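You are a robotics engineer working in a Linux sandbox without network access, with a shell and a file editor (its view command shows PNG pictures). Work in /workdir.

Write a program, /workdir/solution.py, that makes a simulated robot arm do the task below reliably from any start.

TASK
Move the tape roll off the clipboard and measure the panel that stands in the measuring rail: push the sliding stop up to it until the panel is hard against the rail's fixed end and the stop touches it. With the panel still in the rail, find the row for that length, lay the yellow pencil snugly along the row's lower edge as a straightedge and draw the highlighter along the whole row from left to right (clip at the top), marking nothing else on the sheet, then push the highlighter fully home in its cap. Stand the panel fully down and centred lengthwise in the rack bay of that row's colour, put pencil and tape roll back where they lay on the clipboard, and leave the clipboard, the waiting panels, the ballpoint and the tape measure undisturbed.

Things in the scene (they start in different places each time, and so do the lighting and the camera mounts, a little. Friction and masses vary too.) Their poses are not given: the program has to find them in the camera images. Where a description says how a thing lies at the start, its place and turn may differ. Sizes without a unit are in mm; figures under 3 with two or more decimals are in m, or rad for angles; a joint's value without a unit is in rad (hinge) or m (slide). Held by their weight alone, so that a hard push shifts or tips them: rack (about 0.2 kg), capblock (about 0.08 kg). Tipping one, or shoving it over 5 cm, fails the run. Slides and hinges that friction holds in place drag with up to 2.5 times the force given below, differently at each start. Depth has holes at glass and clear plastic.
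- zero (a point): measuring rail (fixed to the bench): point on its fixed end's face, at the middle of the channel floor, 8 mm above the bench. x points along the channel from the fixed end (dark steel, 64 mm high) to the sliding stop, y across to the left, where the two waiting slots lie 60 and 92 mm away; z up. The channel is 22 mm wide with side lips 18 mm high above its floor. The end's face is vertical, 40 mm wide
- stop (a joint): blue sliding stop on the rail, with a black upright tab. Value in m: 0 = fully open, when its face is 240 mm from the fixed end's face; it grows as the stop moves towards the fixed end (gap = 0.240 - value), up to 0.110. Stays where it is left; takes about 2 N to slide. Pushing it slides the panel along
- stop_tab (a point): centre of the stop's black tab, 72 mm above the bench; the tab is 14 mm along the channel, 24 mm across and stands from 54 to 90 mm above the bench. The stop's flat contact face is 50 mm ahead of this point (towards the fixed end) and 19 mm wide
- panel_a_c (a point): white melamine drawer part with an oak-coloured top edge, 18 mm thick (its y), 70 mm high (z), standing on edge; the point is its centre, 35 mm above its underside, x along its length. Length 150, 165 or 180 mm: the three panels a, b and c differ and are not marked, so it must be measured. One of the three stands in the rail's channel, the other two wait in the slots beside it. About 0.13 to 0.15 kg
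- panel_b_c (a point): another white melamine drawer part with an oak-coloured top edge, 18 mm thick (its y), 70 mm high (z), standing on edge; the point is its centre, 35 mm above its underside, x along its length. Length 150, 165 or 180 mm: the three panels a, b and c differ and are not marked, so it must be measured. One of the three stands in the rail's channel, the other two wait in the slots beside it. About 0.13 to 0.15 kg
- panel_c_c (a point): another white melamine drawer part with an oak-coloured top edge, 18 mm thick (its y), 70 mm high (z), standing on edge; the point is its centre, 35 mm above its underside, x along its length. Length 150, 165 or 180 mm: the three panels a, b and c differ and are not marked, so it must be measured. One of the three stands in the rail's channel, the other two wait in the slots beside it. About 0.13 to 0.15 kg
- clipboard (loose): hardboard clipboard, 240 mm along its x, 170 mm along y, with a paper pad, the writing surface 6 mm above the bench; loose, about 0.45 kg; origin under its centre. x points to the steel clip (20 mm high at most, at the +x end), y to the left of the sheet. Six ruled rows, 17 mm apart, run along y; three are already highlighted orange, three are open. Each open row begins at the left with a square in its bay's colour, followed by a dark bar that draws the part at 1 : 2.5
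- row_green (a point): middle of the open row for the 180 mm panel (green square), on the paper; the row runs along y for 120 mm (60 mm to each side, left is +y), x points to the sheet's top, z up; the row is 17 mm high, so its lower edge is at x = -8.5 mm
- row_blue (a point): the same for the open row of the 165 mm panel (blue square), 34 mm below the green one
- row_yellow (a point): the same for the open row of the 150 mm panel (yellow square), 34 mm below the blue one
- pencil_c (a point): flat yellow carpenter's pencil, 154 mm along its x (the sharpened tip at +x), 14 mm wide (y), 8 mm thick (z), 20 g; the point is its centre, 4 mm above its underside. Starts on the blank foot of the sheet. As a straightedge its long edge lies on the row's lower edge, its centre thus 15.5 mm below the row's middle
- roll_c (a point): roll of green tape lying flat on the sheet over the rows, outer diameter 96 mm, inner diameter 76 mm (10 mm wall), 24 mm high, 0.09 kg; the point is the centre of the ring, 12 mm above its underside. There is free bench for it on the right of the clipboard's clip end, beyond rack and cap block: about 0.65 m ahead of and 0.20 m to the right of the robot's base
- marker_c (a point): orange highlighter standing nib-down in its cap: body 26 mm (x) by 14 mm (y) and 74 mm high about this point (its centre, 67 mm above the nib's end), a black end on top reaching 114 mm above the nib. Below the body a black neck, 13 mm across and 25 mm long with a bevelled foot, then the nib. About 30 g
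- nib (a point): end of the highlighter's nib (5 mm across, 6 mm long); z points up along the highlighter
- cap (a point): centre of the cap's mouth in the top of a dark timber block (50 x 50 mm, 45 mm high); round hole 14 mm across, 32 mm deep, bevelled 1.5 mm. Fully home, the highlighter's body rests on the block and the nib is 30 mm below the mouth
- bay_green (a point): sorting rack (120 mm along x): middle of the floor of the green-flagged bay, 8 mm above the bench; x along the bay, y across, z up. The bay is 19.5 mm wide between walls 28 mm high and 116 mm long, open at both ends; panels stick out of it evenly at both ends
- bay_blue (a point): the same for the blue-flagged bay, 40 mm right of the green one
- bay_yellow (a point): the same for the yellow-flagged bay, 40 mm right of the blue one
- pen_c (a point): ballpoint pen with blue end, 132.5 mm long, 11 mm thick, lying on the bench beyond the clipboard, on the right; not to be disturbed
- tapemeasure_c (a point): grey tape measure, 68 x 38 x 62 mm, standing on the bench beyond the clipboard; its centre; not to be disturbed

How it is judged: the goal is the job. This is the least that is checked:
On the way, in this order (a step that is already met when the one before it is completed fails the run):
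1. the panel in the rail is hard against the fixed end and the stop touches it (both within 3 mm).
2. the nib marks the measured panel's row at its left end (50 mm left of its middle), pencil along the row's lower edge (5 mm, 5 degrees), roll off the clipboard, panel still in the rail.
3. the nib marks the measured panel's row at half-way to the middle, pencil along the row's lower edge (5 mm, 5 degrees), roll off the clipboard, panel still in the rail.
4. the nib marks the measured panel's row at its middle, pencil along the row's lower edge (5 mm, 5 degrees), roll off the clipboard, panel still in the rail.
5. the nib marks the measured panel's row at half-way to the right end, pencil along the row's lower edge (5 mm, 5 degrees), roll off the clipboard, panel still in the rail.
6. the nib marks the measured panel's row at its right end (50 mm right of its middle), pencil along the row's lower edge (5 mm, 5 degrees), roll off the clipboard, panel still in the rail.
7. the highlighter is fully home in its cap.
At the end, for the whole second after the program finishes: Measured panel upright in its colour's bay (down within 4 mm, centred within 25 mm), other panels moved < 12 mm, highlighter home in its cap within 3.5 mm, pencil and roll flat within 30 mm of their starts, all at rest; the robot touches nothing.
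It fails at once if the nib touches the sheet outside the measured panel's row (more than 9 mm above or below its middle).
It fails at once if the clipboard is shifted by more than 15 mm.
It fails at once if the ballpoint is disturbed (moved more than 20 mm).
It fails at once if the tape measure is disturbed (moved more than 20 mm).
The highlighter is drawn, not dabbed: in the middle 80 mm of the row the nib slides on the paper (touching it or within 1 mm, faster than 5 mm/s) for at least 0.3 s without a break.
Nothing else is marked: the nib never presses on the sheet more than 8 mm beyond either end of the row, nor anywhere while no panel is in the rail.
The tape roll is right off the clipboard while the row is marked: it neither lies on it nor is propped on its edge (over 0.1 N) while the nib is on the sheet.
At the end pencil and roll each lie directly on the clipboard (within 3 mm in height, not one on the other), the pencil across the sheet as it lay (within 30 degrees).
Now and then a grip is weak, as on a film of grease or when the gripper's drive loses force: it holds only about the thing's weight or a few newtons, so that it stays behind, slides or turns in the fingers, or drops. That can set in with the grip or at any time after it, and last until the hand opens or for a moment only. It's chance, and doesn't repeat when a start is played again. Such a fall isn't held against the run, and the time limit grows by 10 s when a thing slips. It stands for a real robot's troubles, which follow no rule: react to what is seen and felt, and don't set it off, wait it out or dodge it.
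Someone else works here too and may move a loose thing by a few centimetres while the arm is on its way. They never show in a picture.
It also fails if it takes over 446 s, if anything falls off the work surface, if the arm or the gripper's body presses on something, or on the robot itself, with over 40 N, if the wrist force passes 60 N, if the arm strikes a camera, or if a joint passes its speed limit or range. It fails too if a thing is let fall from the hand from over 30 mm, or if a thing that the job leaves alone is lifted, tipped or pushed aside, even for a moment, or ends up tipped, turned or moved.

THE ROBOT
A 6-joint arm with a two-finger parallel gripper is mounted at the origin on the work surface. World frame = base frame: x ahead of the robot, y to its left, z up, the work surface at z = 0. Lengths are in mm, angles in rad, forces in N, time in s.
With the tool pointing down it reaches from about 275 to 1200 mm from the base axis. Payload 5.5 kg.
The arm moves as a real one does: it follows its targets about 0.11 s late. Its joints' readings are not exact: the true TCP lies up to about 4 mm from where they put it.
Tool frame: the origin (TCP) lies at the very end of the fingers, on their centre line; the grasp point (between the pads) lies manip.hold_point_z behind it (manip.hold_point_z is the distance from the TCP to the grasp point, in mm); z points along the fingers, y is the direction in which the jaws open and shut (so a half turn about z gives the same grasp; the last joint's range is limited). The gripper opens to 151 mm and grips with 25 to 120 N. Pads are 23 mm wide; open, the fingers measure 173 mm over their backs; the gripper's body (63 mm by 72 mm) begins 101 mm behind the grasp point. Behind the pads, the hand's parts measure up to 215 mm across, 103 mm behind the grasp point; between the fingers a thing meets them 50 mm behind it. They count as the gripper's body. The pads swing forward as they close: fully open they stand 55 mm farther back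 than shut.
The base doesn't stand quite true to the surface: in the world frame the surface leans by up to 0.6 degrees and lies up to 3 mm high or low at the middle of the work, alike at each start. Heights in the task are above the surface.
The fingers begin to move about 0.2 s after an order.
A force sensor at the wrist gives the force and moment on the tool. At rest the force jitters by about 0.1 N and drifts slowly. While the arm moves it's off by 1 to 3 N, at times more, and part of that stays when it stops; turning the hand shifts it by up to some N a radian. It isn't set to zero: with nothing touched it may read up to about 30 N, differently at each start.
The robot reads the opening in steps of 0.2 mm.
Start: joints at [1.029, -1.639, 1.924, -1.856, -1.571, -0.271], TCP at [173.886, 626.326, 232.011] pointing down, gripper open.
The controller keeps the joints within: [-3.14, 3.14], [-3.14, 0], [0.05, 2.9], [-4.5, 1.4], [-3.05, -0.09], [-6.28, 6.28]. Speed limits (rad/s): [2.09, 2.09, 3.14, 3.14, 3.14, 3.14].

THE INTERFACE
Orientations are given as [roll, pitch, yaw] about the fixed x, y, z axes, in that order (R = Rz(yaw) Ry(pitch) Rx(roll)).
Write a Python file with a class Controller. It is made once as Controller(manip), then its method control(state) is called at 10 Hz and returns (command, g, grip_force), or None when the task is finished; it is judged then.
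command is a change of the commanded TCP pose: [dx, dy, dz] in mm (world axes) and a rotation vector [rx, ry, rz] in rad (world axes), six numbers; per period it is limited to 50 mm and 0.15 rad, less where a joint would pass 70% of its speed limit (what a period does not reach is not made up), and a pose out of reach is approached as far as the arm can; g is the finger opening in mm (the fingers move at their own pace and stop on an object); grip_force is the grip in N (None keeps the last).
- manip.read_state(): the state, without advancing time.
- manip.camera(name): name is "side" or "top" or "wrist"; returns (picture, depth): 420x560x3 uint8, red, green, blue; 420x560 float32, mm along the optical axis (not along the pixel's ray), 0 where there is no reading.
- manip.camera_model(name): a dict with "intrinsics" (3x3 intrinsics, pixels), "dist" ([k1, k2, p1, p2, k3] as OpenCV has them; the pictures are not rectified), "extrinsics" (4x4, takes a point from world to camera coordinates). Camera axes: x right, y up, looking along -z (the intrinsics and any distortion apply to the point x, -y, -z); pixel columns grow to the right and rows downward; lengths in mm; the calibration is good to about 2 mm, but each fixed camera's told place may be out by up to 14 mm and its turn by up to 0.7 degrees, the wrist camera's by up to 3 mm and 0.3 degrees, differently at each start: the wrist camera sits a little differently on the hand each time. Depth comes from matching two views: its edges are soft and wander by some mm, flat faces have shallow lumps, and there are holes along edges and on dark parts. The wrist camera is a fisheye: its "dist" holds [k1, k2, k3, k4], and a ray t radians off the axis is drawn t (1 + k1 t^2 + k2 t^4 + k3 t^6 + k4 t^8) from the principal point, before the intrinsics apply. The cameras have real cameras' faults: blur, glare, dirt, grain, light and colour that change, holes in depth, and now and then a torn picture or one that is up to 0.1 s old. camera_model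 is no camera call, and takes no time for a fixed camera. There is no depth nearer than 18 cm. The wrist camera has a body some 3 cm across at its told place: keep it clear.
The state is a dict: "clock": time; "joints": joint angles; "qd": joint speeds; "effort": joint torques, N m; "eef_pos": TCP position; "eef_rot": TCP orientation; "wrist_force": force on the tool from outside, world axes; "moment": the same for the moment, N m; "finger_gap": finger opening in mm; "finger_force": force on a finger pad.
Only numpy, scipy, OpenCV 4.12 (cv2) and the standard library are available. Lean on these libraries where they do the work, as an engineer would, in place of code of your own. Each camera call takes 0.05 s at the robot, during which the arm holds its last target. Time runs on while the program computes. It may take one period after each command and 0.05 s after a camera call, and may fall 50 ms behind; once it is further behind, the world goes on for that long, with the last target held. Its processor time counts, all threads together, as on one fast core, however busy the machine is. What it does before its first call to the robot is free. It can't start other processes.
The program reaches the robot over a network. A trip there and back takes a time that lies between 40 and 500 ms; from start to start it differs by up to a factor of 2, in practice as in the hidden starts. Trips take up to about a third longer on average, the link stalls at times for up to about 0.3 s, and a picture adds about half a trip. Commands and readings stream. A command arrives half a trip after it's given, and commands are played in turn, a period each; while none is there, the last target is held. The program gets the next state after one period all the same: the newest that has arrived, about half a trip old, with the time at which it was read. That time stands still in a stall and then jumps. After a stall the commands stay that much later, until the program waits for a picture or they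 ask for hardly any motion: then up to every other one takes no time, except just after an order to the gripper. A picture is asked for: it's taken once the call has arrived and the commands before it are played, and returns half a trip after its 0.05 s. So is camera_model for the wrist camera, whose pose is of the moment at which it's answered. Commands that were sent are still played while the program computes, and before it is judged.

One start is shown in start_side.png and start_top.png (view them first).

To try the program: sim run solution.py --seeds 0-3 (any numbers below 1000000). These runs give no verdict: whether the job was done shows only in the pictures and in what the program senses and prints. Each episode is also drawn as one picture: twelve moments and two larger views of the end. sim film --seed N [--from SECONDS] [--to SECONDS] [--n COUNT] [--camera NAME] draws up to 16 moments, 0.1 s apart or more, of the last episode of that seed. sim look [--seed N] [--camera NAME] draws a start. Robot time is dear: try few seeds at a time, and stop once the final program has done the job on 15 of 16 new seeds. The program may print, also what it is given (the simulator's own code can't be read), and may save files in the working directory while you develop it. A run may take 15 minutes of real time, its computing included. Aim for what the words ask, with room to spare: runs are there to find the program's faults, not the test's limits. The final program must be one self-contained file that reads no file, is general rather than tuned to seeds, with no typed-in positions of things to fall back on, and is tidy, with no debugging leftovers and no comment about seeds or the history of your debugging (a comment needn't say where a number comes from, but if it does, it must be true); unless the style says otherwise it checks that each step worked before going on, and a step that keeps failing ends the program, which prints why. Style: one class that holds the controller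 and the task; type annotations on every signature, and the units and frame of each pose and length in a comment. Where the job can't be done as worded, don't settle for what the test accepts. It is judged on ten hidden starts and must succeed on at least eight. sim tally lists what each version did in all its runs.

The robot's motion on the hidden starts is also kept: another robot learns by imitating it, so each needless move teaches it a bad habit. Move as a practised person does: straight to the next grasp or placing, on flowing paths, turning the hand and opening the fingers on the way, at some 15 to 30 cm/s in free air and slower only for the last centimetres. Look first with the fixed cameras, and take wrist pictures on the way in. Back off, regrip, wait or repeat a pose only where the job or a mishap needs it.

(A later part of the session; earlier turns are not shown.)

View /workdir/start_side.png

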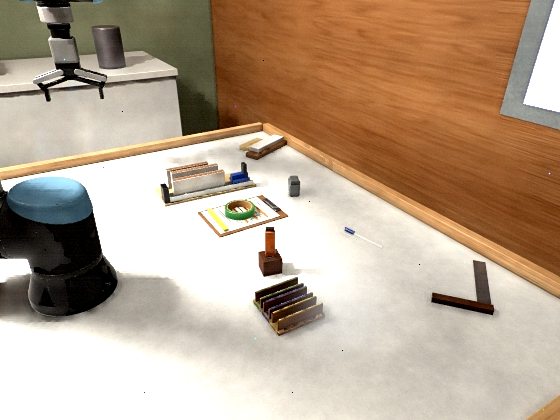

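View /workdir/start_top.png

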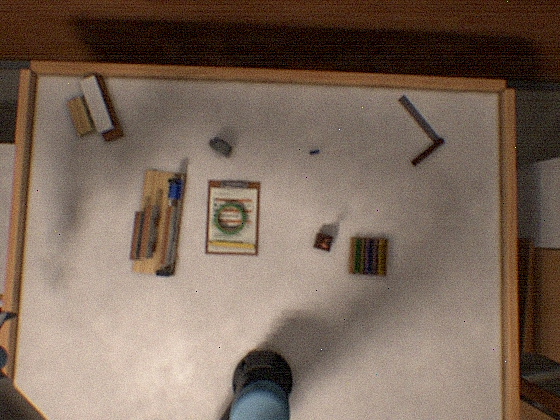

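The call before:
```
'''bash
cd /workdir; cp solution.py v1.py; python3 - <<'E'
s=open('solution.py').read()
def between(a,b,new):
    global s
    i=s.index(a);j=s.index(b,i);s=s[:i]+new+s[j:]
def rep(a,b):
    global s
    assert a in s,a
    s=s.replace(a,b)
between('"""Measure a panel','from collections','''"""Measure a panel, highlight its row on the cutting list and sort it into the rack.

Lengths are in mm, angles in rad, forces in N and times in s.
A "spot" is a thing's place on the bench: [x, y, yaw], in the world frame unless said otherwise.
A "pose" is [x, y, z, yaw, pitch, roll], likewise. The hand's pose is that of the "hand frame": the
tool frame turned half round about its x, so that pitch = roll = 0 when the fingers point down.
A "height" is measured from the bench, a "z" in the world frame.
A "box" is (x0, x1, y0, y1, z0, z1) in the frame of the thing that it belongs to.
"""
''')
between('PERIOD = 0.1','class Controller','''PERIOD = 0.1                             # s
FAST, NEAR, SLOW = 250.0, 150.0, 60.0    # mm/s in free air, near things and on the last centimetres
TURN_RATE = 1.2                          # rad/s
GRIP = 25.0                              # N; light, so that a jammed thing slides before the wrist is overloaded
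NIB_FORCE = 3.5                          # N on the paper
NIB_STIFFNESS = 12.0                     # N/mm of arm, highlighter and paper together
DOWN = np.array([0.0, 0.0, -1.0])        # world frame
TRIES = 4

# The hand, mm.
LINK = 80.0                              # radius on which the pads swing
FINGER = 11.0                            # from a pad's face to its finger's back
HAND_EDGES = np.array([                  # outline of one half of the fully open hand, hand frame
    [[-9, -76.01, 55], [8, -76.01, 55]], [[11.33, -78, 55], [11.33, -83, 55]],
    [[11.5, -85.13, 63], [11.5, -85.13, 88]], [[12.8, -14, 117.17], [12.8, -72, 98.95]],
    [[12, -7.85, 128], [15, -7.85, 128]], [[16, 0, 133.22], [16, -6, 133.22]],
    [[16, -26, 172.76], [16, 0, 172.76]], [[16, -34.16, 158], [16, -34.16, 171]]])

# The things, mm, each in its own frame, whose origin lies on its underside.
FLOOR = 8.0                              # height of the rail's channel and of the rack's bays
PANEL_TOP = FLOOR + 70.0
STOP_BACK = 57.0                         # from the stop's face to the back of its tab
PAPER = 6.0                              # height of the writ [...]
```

View /workdir/v.png

```text
['fit 0.99 d[-0.57 -1.62  0.04 -0.   -0.   -0.  ]', 'search 0.94', 'search 0.60', 'search 0.69', 'search 0.70', 'search 0.67', 'search 0.69'] [[ -0.001  -0.952  -0.305  83.452]
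 [ -1.      0.001   0.001   2.685]
 [ -0.      0.305  -0.952 222.204]
 [  0.      0.      0.      1.   ]]
_measure_panel rail (array([391.047, 243.873,  -0.116]), np.float64(165.2222872252545)) ['search 0.73', 'search 0.75', 'fit 0.99 d[0.32 0.19 0.   0.22]', 'search 1.27', 'fit 1.00 d[ 0.15  1.3  -0.  ]'] 0.22
_move_roll roll (array([647.605, -98.524,  -0.   ]), np.float64(5.850523704728566)) ['search 0.76', 'fit 1.00 d[-0.39  1.48 -0.  ]'] 0.03
_move_roll clipboard [643.266 -94.012  -0.091] ['search 0.59', 'fit 0.87 d[-1.73 -0.01 -0.  ]'] 0.17
_move_pencil pencil (array([552.711, -94.001,   1.491]), 6.0) ['search 0.78', 'fit 0.94 d[-0.29  1.    0.01]'] 0.11
_move_pencil clipboard [643.005 -93.598  -0.091] ['search 0.64', 'fit 0.90 d[-0.26  0.42  0.  ]'] 0.24
_take_marker marker (array([ 385.062, -194.125,   -0.269]), 15.0) ['search 0.61', 'fit 0.90 d[ 0.56 -0.62  0.  ]', 'search 0.66', 'fit 0.71 d[-0.28 -0.5   0.08]', 'search 0.70', 'fit 1.00 d[-0.01  2.55 -0.01]'] 0.47
_take_marker rack [ 415.99  -315.309    0.09 ] ['search 0.72', 'fit 1.00 d[-0.    1.64  0.  ]'] 0.71
held marker [ -0.184 -57.472   0.012] [ -0.957  -0.    -57.472   0.      0.012   0.   ] 1.0
_draw_row held_marker None ['fit 1.00 d[-0.77 -0.    0.    0.    0.    0.  ]'] 0.04
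_draw_row pencil (array([633.172, -87.482,   1.479]), 6.0) ['search 0.68', 'fit 0.93 d[-0.88  3.11  0.04]'] 0.15
_draw_row roll (array([ 650.695, -269.766,   -0.   ]), np.float64(-0.851869652272093)) ['search 0.61', 'fit 1.00 d[-1.3  -3.77 -0.  ]'] 0.18
_draw_row clipboard [643.702 -93.176  -0.092] ['search 0.55', 'fit 0.99 d[-1.3   0.42 -0.  ]'] 0.31
held marker [ -0.899 -57.537   0.018] [ -0.763   0.    -57.537  -0.      0.01   -0.   ] 1.0
_cap_marker held_marker None ['fit 1.00 d[ 0.14  0.    0.   -0.   -0.01 -0.  ]'] 0.05
_cap_marker block [ 385.027 -194.111   -0.298] ['search 0.61', 'fit 0.97 d[-0.03 -1.49  0.  ]'] 0.16
_cap_marker rack [ 415.998 -315.504    0.089] ['search 0.70', 'fit 1.00 d[-0.    1.   -0.01]'] 0.42
_take_panel panel (array([474.495, 234.564,  -0.117]), 8.245486510657017) ['search 0.61', 'fit 0.99 d[ 0.17  0.03 -0.   -0.3 ]'] 0.09
held panel [ -2.412  -0.106 -45.594  -0.002   0.01    0.   ] 0.7281553398058253
_rack_panel held_panel None ['fit 0.73 d[-1.69 -0.11 -0.   -0.    0.    0.  ]'] 0.04
_rack_panel rack [ 415.999 -316.013    0.093] ['search 0.43', 'fit 0.83 d[-0.    0.49 -0.01]'] 0.29
```

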